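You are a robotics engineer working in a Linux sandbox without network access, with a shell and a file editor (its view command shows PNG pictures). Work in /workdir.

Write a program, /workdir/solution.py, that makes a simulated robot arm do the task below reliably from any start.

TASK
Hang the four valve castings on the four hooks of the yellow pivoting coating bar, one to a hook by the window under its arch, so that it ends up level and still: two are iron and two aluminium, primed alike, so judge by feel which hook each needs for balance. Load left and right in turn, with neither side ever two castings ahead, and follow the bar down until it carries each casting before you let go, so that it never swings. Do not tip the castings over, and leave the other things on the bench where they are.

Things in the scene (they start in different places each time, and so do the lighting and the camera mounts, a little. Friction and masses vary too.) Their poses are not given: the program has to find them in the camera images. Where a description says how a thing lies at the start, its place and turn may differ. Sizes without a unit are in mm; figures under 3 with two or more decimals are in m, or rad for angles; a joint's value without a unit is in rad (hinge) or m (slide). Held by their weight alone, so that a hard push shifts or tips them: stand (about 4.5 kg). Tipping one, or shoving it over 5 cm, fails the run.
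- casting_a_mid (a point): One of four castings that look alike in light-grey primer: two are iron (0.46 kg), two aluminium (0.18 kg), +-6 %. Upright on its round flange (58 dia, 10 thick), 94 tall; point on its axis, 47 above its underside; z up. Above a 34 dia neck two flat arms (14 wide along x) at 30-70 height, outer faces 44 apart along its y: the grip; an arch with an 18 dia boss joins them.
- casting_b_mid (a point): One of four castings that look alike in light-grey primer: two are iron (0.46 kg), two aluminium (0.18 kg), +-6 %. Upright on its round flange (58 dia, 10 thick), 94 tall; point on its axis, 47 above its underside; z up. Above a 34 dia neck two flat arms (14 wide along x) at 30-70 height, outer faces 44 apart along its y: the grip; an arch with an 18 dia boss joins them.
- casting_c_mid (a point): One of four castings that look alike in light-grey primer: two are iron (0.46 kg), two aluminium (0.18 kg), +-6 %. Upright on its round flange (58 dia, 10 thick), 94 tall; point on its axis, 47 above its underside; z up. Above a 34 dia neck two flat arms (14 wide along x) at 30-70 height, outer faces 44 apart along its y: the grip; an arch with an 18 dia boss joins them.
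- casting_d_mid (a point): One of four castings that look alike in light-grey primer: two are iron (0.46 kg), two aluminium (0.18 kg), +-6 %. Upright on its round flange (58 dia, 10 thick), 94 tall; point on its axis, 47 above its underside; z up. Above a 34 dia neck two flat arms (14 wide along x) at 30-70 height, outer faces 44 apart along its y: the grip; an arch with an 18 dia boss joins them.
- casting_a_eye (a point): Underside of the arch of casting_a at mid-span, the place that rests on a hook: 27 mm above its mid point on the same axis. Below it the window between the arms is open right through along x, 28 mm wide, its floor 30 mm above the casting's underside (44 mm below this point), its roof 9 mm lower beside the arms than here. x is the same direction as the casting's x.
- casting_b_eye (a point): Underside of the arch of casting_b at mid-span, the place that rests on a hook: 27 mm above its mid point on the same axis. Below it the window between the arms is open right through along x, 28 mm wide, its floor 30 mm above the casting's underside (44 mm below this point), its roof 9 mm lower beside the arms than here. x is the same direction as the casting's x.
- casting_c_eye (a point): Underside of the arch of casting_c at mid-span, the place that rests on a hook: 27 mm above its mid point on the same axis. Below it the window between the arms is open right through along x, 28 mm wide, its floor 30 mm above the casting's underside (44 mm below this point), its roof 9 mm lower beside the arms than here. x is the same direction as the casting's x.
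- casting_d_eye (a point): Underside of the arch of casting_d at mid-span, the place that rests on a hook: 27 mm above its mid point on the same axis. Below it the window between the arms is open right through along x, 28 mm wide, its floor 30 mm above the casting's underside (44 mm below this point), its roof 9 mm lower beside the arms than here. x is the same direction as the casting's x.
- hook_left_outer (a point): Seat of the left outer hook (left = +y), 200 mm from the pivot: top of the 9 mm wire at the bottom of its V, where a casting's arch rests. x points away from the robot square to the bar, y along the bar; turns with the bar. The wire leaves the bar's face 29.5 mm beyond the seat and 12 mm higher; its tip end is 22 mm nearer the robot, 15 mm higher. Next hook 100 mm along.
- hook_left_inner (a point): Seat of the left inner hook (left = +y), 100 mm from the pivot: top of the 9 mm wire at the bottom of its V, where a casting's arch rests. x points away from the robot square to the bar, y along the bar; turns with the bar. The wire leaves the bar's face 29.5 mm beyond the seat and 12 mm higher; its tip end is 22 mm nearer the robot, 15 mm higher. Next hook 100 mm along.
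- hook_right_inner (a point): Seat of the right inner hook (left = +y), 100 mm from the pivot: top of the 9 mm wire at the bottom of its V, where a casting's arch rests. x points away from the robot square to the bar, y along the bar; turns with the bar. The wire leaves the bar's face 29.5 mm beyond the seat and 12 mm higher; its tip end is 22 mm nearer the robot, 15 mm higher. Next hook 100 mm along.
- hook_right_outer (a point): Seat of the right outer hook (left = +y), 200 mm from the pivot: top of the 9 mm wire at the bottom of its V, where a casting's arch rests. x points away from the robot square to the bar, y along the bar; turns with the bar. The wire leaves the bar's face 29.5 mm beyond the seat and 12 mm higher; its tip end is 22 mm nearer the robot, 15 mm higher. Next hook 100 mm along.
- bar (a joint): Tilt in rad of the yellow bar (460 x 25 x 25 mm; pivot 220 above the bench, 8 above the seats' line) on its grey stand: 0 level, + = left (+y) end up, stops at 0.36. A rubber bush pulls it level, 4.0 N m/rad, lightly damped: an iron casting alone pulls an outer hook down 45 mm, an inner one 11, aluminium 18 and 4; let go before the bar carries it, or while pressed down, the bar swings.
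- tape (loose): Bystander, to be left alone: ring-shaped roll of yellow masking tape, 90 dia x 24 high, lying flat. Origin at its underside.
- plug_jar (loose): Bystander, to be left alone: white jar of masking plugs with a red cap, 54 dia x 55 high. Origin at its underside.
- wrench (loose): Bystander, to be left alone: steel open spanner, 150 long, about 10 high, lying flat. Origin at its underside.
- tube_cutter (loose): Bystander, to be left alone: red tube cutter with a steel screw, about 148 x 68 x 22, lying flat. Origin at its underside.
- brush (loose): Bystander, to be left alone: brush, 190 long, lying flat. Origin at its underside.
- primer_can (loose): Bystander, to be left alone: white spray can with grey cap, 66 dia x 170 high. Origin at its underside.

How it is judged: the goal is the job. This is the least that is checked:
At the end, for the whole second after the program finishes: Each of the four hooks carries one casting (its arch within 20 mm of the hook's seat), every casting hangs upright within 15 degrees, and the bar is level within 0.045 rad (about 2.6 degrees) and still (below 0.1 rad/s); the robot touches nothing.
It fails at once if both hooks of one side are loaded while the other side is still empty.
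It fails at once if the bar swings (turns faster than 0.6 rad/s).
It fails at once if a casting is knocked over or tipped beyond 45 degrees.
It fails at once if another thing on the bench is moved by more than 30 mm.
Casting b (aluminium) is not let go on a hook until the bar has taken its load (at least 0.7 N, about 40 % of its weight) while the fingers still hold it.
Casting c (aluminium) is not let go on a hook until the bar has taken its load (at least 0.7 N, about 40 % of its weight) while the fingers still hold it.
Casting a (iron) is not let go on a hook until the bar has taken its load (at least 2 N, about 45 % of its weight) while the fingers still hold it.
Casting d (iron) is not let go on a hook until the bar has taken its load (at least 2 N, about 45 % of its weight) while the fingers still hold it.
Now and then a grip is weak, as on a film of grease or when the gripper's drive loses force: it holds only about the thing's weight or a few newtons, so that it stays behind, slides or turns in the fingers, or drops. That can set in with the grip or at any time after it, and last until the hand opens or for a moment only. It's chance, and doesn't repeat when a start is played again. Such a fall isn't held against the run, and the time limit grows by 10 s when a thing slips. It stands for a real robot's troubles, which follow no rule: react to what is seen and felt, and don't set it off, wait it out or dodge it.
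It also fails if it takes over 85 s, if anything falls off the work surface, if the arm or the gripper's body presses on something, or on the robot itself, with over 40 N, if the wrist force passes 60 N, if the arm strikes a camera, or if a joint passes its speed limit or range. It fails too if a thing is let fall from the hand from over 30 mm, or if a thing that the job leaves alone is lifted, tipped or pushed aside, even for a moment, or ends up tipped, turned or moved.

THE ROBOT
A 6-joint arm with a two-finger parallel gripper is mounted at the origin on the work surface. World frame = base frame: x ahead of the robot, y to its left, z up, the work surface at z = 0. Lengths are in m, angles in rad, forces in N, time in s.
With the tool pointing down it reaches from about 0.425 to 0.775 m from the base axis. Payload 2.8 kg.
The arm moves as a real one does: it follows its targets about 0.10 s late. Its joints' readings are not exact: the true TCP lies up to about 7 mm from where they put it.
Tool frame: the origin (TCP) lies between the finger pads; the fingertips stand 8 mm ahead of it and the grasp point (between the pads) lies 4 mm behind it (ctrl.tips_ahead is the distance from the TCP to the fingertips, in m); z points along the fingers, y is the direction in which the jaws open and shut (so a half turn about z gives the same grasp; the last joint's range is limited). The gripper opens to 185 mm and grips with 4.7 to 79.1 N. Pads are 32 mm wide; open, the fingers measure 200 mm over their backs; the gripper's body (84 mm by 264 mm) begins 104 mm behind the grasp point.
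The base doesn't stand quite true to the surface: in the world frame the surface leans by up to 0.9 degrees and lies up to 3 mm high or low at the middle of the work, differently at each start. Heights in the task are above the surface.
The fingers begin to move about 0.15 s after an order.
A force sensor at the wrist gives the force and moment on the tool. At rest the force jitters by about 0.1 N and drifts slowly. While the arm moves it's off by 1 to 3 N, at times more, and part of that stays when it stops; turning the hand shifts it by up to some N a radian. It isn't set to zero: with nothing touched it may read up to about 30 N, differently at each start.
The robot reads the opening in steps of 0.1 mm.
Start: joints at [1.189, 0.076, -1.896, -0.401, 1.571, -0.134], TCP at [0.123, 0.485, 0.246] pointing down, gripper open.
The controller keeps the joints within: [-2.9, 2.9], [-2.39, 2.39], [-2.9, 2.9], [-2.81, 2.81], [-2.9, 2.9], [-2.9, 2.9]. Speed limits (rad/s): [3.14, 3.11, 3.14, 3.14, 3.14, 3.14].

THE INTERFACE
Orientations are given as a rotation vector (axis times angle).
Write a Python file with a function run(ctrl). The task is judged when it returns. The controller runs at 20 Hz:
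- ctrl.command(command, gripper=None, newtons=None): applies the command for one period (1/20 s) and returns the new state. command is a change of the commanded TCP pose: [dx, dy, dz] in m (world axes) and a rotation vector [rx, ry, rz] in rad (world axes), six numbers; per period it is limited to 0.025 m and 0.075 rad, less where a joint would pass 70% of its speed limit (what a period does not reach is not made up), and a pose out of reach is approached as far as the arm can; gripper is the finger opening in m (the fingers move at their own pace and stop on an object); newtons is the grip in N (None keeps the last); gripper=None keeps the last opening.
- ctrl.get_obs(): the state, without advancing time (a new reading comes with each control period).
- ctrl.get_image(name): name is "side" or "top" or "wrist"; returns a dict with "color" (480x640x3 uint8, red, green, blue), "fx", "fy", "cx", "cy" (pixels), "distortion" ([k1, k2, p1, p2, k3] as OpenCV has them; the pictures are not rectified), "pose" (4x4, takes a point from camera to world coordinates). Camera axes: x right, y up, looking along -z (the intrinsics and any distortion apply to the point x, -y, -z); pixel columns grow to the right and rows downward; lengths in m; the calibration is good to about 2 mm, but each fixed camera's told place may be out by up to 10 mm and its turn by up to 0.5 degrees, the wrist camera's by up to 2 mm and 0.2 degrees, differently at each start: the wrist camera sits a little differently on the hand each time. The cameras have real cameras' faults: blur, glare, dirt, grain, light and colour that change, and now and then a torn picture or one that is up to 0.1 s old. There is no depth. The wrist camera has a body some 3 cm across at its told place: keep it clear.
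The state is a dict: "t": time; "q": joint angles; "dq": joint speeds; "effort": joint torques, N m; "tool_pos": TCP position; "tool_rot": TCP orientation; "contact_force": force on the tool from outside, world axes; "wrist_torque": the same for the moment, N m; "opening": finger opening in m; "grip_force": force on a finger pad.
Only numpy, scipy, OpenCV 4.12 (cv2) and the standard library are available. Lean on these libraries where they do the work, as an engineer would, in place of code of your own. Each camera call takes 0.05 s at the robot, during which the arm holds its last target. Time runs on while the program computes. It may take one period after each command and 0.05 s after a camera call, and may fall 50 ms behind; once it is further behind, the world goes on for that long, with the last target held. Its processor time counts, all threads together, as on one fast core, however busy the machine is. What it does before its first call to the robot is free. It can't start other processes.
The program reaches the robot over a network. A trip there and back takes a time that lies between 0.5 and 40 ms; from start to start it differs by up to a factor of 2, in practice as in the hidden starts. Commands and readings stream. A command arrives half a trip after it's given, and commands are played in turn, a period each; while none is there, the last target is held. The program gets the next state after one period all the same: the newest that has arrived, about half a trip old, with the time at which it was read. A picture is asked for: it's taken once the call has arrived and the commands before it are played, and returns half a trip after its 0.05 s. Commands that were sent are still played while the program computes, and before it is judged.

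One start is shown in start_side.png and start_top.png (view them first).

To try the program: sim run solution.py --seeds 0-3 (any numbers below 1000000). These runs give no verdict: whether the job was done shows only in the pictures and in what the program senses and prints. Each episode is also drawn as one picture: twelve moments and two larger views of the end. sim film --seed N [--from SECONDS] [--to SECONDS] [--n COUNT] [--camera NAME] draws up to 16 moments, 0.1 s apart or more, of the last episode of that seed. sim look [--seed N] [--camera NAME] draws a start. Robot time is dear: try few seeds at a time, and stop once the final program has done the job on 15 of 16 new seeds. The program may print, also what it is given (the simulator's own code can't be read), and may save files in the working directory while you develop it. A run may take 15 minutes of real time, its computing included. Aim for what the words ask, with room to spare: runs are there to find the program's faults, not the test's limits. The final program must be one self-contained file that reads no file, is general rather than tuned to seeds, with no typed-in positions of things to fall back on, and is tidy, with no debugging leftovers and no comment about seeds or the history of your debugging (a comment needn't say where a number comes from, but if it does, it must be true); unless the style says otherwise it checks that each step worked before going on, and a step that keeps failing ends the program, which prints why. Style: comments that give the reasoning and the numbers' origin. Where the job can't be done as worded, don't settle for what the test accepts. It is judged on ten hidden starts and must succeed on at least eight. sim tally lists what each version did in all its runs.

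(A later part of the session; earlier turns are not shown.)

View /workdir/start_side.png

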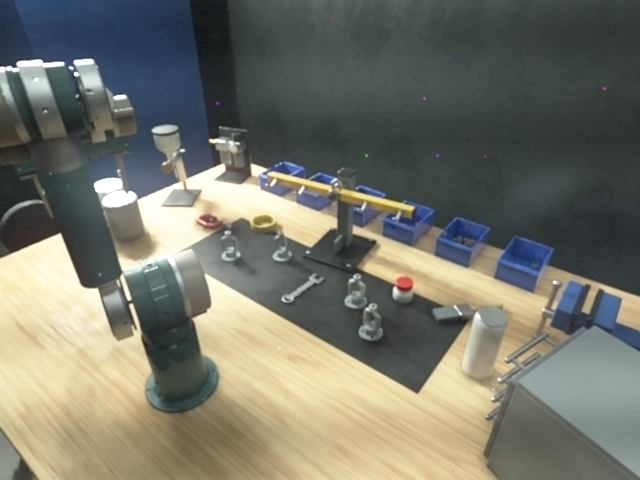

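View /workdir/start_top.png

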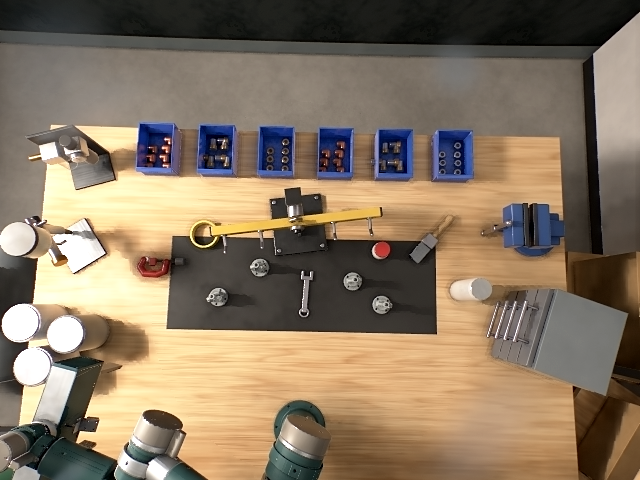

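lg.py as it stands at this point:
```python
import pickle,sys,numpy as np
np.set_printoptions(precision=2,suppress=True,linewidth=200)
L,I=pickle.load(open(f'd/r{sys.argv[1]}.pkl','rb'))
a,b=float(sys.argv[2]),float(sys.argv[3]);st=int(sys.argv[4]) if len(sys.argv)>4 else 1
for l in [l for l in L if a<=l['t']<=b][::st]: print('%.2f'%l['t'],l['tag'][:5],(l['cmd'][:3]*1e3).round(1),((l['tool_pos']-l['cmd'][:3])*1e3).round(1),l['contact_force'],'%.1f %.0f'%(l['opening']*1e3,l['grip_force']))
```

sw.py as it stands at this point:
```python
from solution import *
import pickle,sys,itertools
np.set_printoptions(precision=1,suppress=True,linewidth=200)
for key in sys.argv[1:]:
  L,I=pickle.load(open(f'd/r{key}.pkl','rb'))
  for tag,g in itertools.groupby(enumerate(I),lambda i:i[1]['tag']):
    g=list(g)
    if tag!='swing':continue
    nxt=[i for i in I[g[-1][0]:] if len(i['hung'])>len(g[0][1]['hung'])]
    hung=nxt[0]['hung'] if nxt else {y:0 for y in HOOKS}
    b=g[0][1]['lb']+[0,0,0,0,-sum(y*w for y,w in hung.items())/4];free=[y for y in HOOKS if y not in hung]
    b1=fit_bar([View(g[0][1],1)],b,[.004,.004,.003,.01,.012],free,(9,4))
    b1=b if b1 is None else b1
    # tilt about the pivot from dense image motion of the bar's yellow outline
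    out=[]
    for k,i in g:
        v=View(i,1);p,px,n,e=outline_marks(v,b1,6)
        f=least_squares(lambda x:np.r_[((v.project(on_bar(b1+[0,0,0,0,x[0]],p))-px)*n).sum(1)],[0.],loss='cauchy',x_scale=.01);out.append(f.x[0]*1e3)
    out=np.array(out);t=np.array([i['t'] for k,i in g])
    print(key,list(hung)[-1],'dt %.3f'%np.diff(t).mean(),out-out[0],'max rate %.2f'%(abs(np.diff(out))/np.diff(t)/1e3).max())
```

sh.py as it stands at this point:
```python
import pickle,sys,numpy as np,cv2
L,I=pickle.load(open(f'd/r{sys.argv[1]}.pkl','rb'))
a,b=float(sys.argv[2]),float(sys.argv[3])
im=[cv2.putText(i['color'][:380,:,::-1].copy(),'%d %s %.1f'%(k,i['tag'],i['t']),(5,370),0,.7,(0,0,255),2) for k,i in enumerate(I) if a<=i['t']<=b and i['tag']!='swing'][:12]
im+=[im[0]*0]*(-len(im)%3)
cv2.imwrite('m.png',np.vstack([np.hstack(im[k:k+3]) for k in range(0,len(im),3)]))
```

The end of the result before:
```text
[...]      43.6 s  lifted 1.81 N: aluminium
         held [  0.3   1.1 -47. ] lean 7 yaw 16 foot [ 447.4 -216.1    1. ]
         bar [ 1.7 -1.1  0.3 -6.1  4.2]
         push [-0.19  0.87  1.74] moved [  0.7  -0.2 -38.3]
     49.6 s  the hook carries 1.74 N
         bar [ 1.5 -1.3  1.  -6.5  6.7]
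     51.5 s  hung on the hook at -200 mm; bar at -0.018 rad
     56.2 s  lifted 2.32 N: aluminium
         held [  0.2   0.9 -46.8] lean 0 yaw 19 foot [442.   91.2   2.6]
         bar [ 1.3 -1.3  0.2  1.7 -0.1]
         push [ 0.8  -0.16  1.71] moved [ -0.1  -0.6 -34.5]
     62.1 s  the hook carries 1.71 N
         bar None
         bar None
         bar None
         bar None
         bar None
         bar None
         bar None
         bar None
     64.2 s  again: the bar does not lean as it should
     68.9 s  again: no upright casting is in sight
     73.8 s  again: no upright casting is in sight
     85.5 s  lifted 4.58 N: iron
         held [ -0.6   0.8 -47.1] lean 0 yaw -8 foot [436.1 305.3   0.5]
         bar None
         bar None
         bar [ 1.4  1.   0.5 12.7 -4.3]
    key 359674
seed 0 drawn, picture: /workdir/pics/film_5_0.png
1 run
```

```bash
cd /workdir; ls -la d; ulimit -a | grep file; sim film --seed 0 --from 12 --to 19 --n 12 --camera wrist;  sim film --seed 0 --from 60 --to 65 --n 6 --camera wrist
```

View /workdir/pics/film_5_0.png

```text
total 79392
drwxr-xr-x 2 agent agent     4096 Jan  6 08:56 .
drwxr-xr-x 5 agent agent     4096 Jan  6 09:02 ..
-rw-r--r-- 1 agent agent  2766009 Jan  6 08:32 p0.pkl
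-rw-r--r-- 1 agent agent 11407828 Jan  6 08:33 p1.pkl
-rw-r--r-- 1 agent agent 67108864 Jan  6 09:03 r359674.pkl
core file size              (blocks, -c) 0
file size                   (blocks, -f) unlimited
open files                          (-n) 20000
file locks                          (-x) unlimited
picture: /workdir/pics/part_1_0.png
picture: /workdir/pics/part_2_0.png
```

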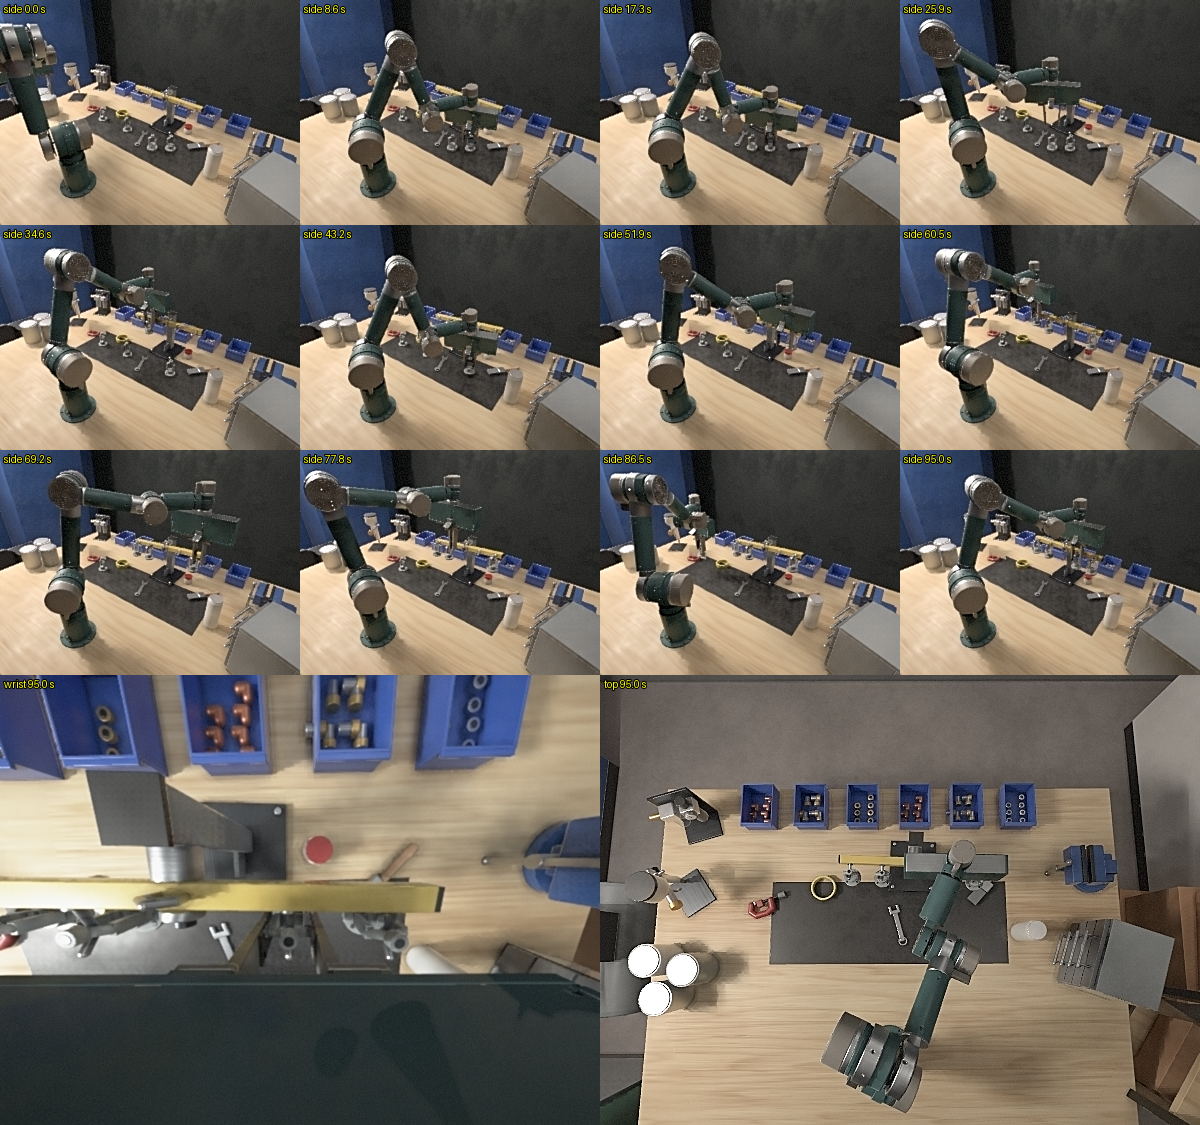

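```bash
cd /workdir; cat > salv.py <<'E'
import pickle
u=pickle._Unpickler(open('d/r359674.pkl','rb'))
try:u.load()
except Exception as e:print(e)
M=list(u.memo.values())
L=[m for m in M if isinstance(m,dict) and 'cmd' in m];I=[m for m in M if isinstance(m,dict) and 'color' in m and 'lb' in m]
print(len(L),len(I));pickle.dump((L,I),open('d/r1.pkl','wb'))
E
python3 salv.py; python3 lg.py 1 12.2 19.6 4; echo; python3 lg.py 1 32 37 2; python3 sw.py 1; python3 sh.py 1 1 25
```

View /workdir/m.png

View /workdir/pics/part_1_0.png

```text

1650 71
12.22 aim [ 481.  -282.4  207.3] [0.2 1.  1.5] [ 14.11   4.93 -23.18] 43.8 45
12.51 rescu [ 481.  -282.4  207.3] [0.  0.9 0.6] [ 14.5    4.92 -22.77] 43.8 45
12.71 rescu [ 480.6 -281.7  207.3] [0.4 0.2 0.5] [ 14.43   4.92 -23.19] 43.8 45
12.91 rescu [ 473.  -267.7  207.3] [  7.  -13.    0.8] [ 15.3    3.75 -22.93] 43.8 45
13.11 rescu [ 456.7 -237.8  207.3] [  9.9 -22.8   0.5] [ 14.26   5.83 -23.28] 43.8 45
13.31 rescu [ 447.7 -221.4  207.3] [  4.3 -11.8   1.6] [ 13.26   7.94 -23.31] 43.8 45
13.51 stand [ 447.  -220.   206.9] [ 0.4 -2.9  1.8] [ 13.4    8.13 -22.96] 43.8 45
13.71 stand [ 447.  -220.   192.3] [-0.1 -0.6 13.7] [ 13.5    7.58 -21.86] 43.8 45
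13.91 stand [ 447.  -220.   168.3] [-0.  -0.1 17.2] [ 13.38   7.12 -22.98] 43.8 45
14.11 stand [ 447.  -220.   144.3] [-0.2  0.1 16.6] [ 13.65   7.79 -22.55] 43.8 45
14.31 stand [ 447.  -220.   120.3] [-0.1 -0.  16.6] [ 13.52   8.05 -22.72] 43.8 45
14.51 stand [ 447.  -220.   107.2] [-0.6  0.4  6.8] [ 13.64   7.63 -23.3 ] 43.8 45
14.71 stand [ 447. -220.  107.] [-0.3  0.1  0.9] [ 13.45   7.62 -22.86] 43.8 45
14.91 stand [ 447.  -220.   106.8] [0.3 0.3 1.5] [ 13.63   7.56 -23.14] 43.8 45
15.11 stand [ 447.  -220.   102.6] [0.7 0.1 4.8] [ 13.42   7.7  -22.33] 43.8 45
15.31 stand [ 447.  -220.    97.6] [0.1 0.5 3.7] [ 13.54   7.47 -23.24] 43.8 45
15.51 stand [ 447.  -220.    92.6] [0.2 0.5 3.7] [ 13.52   7.53 -22.99] 43.8 45
15.71 stand [ 447.  -220.    87.6] [0.2 0.5 3.7] [ 14.21   7.93 -22.54] 43.8 45
15.91 stand [ 447.  -220.    82.6] [0.2 0.5 3.8] [ 13.58   8.1  -23.15] 43.8 45
16.11 stand [ 447.  -220.    77.6] [0.2 0.5 3.8] [ 13.55   7.7  -22.82] 43.8 45
16.31 stand [ 447.  -220.    72.6] [0.2 0.5 3.8] [ 13.4    7.37 -22.87] 43.8 45
16.51 stand [ 447.  -220.    67.6] [0.2 0.5 3.8] [ 14.     7.96 -23.06] 43.8 45
16.71 stand [ 447.  -220.    62.6] [0.2 0.5 3.8] [ 13.48   8.05 -23.05] 43.8 45
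16.91 stand [ 447.  -220.    57.6] [0.2 0.5 3.8] [ 13.98   7.31 -23.03] 43.8 45
17.11 stand [ 447.  -220.    52.6] [0.2 0.5 3.8] [ 13.68   7.79 -22.4 ] 43.8 45
17.31 stand [ 447.  -220.    47.8] [0.8 0.4 4.2] [ 8.84 10.06 -5.55] 43.8 45
17.51 stand [ 448.9 -220.1   52. ] [ 0.8 -0.2  0.2] [14.46  3.01 -9.91] 43.8 45
17.71 stand [ 448.9 -220.1   52. ] [0.1 0.8 0.1] [ 14.83   5.43 -12.84] 43.8 45
17.91 stand [ 448.9 -220.1   52. ] [-0.7  1.5 -0.8] [ 13.84   7.84 -21.62] 50.0 0
18.11 stand [ 448.9 -220.1   52. ] [-1.3  2.  -1.5] [ 13.76   7.77 -21.3 ] 63.7 0
18.31 stand [ 448.6 -220.1   54. ] [ 0.2  0.9 -1.9] [ 13.75   7.3  -21.33] 64.0 0
18.51 stand [ 447.  -220.1   78. ] [ -0.    2.1 -18.2] [ 13.44   7.65 -22.71] 64.0 0
18.71 stand [ 447. -220.  108.] [  0.4   1.8 -18. ] [ 13.76   7.81 -21.04] 64.0 0
18.91 stand [ 447. -220.  138.] [  0.5   1.7 -17.6] [ 14.08   7.45 -21.36] 64.0 0
19.11 stand [ 447.  -220.   163.5] [  0.6   1.7 -13.2] [ 13.39   7.62 -21.07] 64.0 0
19.31 searc [ 447. -220.  167.] [1.6 0.9 2.1] [ 13.23   7.56 -20.4 ] 64.0 0
19.51 searc [ 444.7 -222.3  182.3] [  1.5   4.2 -14.5] [ 13.89   7.67 -22.69] 57.6 0

32.00 threa [541.5  13.9 210. ] [-5.7  0.7  0.5] [ 14.1    4.97 -26.68] 43.8 45
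32.10 threa [546.5  13.6 210. ] [-5.8  0.7  0.7] [ 13.97   4.88 -26.69] 43.8 45
32.20 threa [551.5  13.4 210. ] [-5.8  0.7  0.9] [ 13.97   4.92 -26.73] 43.8 45
32.30 threa [556.5  13.2 210. ] [-5.8  0.7  0.9] [ 14.46   4.85 -26.79] 43.8 45
32.40 threa [561.5  12.9 210. ] [-5.8  0.7  0.8] [ 14.17   5.11 -26.71] 43.8 45
32.50 threa [566.4  12.7 210. ] [-5.7  0.7  0.8] [ 14.07   5.19 -26.5 ] 43.8 45
32.60 threa [569.7  12.6 210. ] [-4.1  0.6  0.8] [ 14.16   4.18 -26.34] 43.8 45
32.70 threa [570.6  12.5 210. ] [-1.1  0.5  0.7] [ 14.83   5.05 -26.34] 43.8 45
32.80 threa [570.6  12.5 210. ] [0.2 0.4 0.6] [ 14.19   4.73 -26.36] 43.8 45
32.90 threa [570.6  12.5 210. ] [0.2 0.4 0.6] [ 13.64   4.85 -26.22] 43.8 45
33.00 threa [570.6  12.5 210. ] [0.2 0.5 0.6] [ 13.7    4.77 -26.16] 43.8 45
33.10 threa [570.6  12.5 210. ] [0.2 0.4 0.6] [ 13.68   4.8  -26.14] 43.8 45
33.20 hand_ [570.6  12.5 209.6] [0.2 0.5 1. ] [ 13.67   4.73 -26.21] 43.8 45
33.30 hand_ [570.6  12.5 207.6] [0.2 0.5 3. ] [ 13.71   4.78 -26.29] 43.8 45
33.40 hand_ [570.6  12.5 204.2] [0.6 0.4 6.1] [ 13.52   4.93 -26.25] 43.8 45
33.50 hand_ [570.6  12.5 200.7] [1.8 0.3 7.7] [ 14.35   5.27 -25.78] 43.8 45
33.60 hand_ [570.6  12.5 198. ] [0.8 0.4 5.4] [ 14.57   4.53 -26.83] 43.8 45
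33.70 hand_ [570.9  12.5 196.2] [-0.2  0.5  3.1] [ 14.27   5.   -26.72] 43.8 45
33.80 hand_ [571.3  12.5 194.6] [-0.3  0.5  2.6] [ 14.44   4.66 -26.42] 43.8 45
33.90 hand_ [571.5  12.4 193. ] [-0.   0.5  2.9] [ 14.34   4.38 -25.97] 43.8 45
34.00 hand_ [571.9  12.3 191.4] [-0.1  0.6  2.9] [ 14.34   4.46 -26.38] 43.8 45
34.10 hand_ [572.1  12.1 189.8] [-0.   0.7  2.8] [ 14.22   4.76 -26.3 ] 43.8 45
34.20 hand_ [572.3  12.1 188.2] [-0.1  0.7  2.8] [ 13.4    4.83 -25.28] 43.8 45
34.30 hand_ [572.3  12.1 186.6] [0.2 0.7 2.8] [ 13.43   4.76 -25.39] 43.8 45
34.40 hand_ [572.3  12.1 185. ] [0.3 0.6 2.9] [ 13.25   4.01 -25.09] 43.8 45
34.50 hand_ [572.2  11.8 183.4] [0.4 0.8 2.9] [ 12.74   3.44 -23.8 ] 43.8 45
34.60 hand_ [571.4  10.9 181.8] [1.1 1.6 3. ] [ 13.12   2.41 -23.34] 43.8 45
34.70 hand_ [570.8   9.9 180.2] [1.5 2.6 3.3] [ 13.73   2.84 -22.45] 43.8 45
34.80 hand_ [570.8   9.9 180.2] [0.7 2.1 1.7] [ 15.88   4.03 -22.98] 43.8 45
34.90 hand_ [570.8   9.9 180.2] [0.5 1.7 1.2] [ 16.57   6.21 -23.1 ] 43.8 45
35.00 hand_ [570.8   9.9 180.2] [0.5 1.6 1.2] [ 16.63   7.07 -23.22] 43.8 45
35.10 hand_ [570.8   9.9 180.2] [0.5 1.4 1.2] [ 16.72   7.73 -23.24] 43.8 45
35.20 hand_ [570.8   9.9 180. ] [0.5 1.1 1.3] [ 16.27   8.05 -23.31] 43.8 45
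35.30 hand_ [571.   10.1 179.1] [0.3 0.7 2.1] [ 16.8    7.97 -22.07] 43.8 45
35.40 hand_ [571.3  10.4 178.1] [-0.   0.3  2.3] [ 16.29   6.53 -22.41] 43.8 45
35.50 hand_ [571.5  10.7 177. ] [-0.2 -0.   2. ] [ 15.25   5.47 -21.67] 43.8 45
35.60 hand_ [571.7  10.9 176.2] [-0.3 -0.2  1.6] [ 13.72   5.49 -21.32] 43.8 45
35.70 hand_ [571.8  10.9 176.1] [-0.2 -0.3  0.7] [ 12.71   4.46 -20.98] 43.8 45
35.80 hand_ [571.8  10.9 176.1] [-0.1 -0.3  0.4] [ 11.73   4.24 -20.67] 43.8 45
35.90 hand_ [571.8  10.9 176.1] [-0.1 -0.3  0.5] [ 11.18   4.46 -20.43] 43.8 45
36.00 hand_ [571.8  10.9 176.1] [-0.1 -0.3  0.5] [ 10.99   4.65 -20.37] 43.8 45
36.10 hand_ [571.6  10.9 176.7] [ 0.1 -0.3 -0.1] [ 11.     4.73 -20.38] 43.8 45
36.20 hand_ [571.2  10.8 177.7] [ 0.4 -0.2 -1.1] [ 11.04   4.68 -20.35] 43.8 45
36.30 hand_ [570.9  10.8 178.8] [ 0.8 -0.2 -2.2] [ 11.04   4.82 -20.43] 43.8 45
36.40 hand_ [570.8  10.7 179.2] [ 0.6 -0.1 -2.1] [ 16.98   6.07 -21.72] 43.8 45
36.50 hand_ [570.8  10.7 179.2] [ 0.2  0.  -0.9] [ 20.12   7.46 -21.95] 43.8 45
36.60 hand_ [570.8  10.7 179.2] [ 0.1  0.  -0.4] [ 20.39   8.04 -21.93] 43.8 45
36.70 hand_ [570.8  10.7 179.2] [ 0.1  0.  -0.4] [ 20.32   7.71 -22.04] 43.8 45
36.80 hand_ [570.8  10.7 179.2] [ 0.1  0.  -0.4] [ 20.33   7.75 -22.06] 43.8 45
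36.90 withd [570.8  10.7 179.2] [ 0.1  0.  -0.4] [ 20.34   7.68 -22.05] 43.8 45
1 0.1 dt 0.087 [ 0.   0.5  4.4 12.  16.1 15.9 12.2 11.2 12.5 13.6] max rate 0.08
1 -0.2 dt 0.087 [ 0.  -0.1 -0.   3.4  6.1  4.9  3.8  3.1  3.7  4. ] max rate 0.04
1 -0.2 dt 0.087 [  0.  -60.6   1.4  -2.2  -2.2  -5.5  -3.3  -0.8  -2.9  -3.8] max rate 0.74
```

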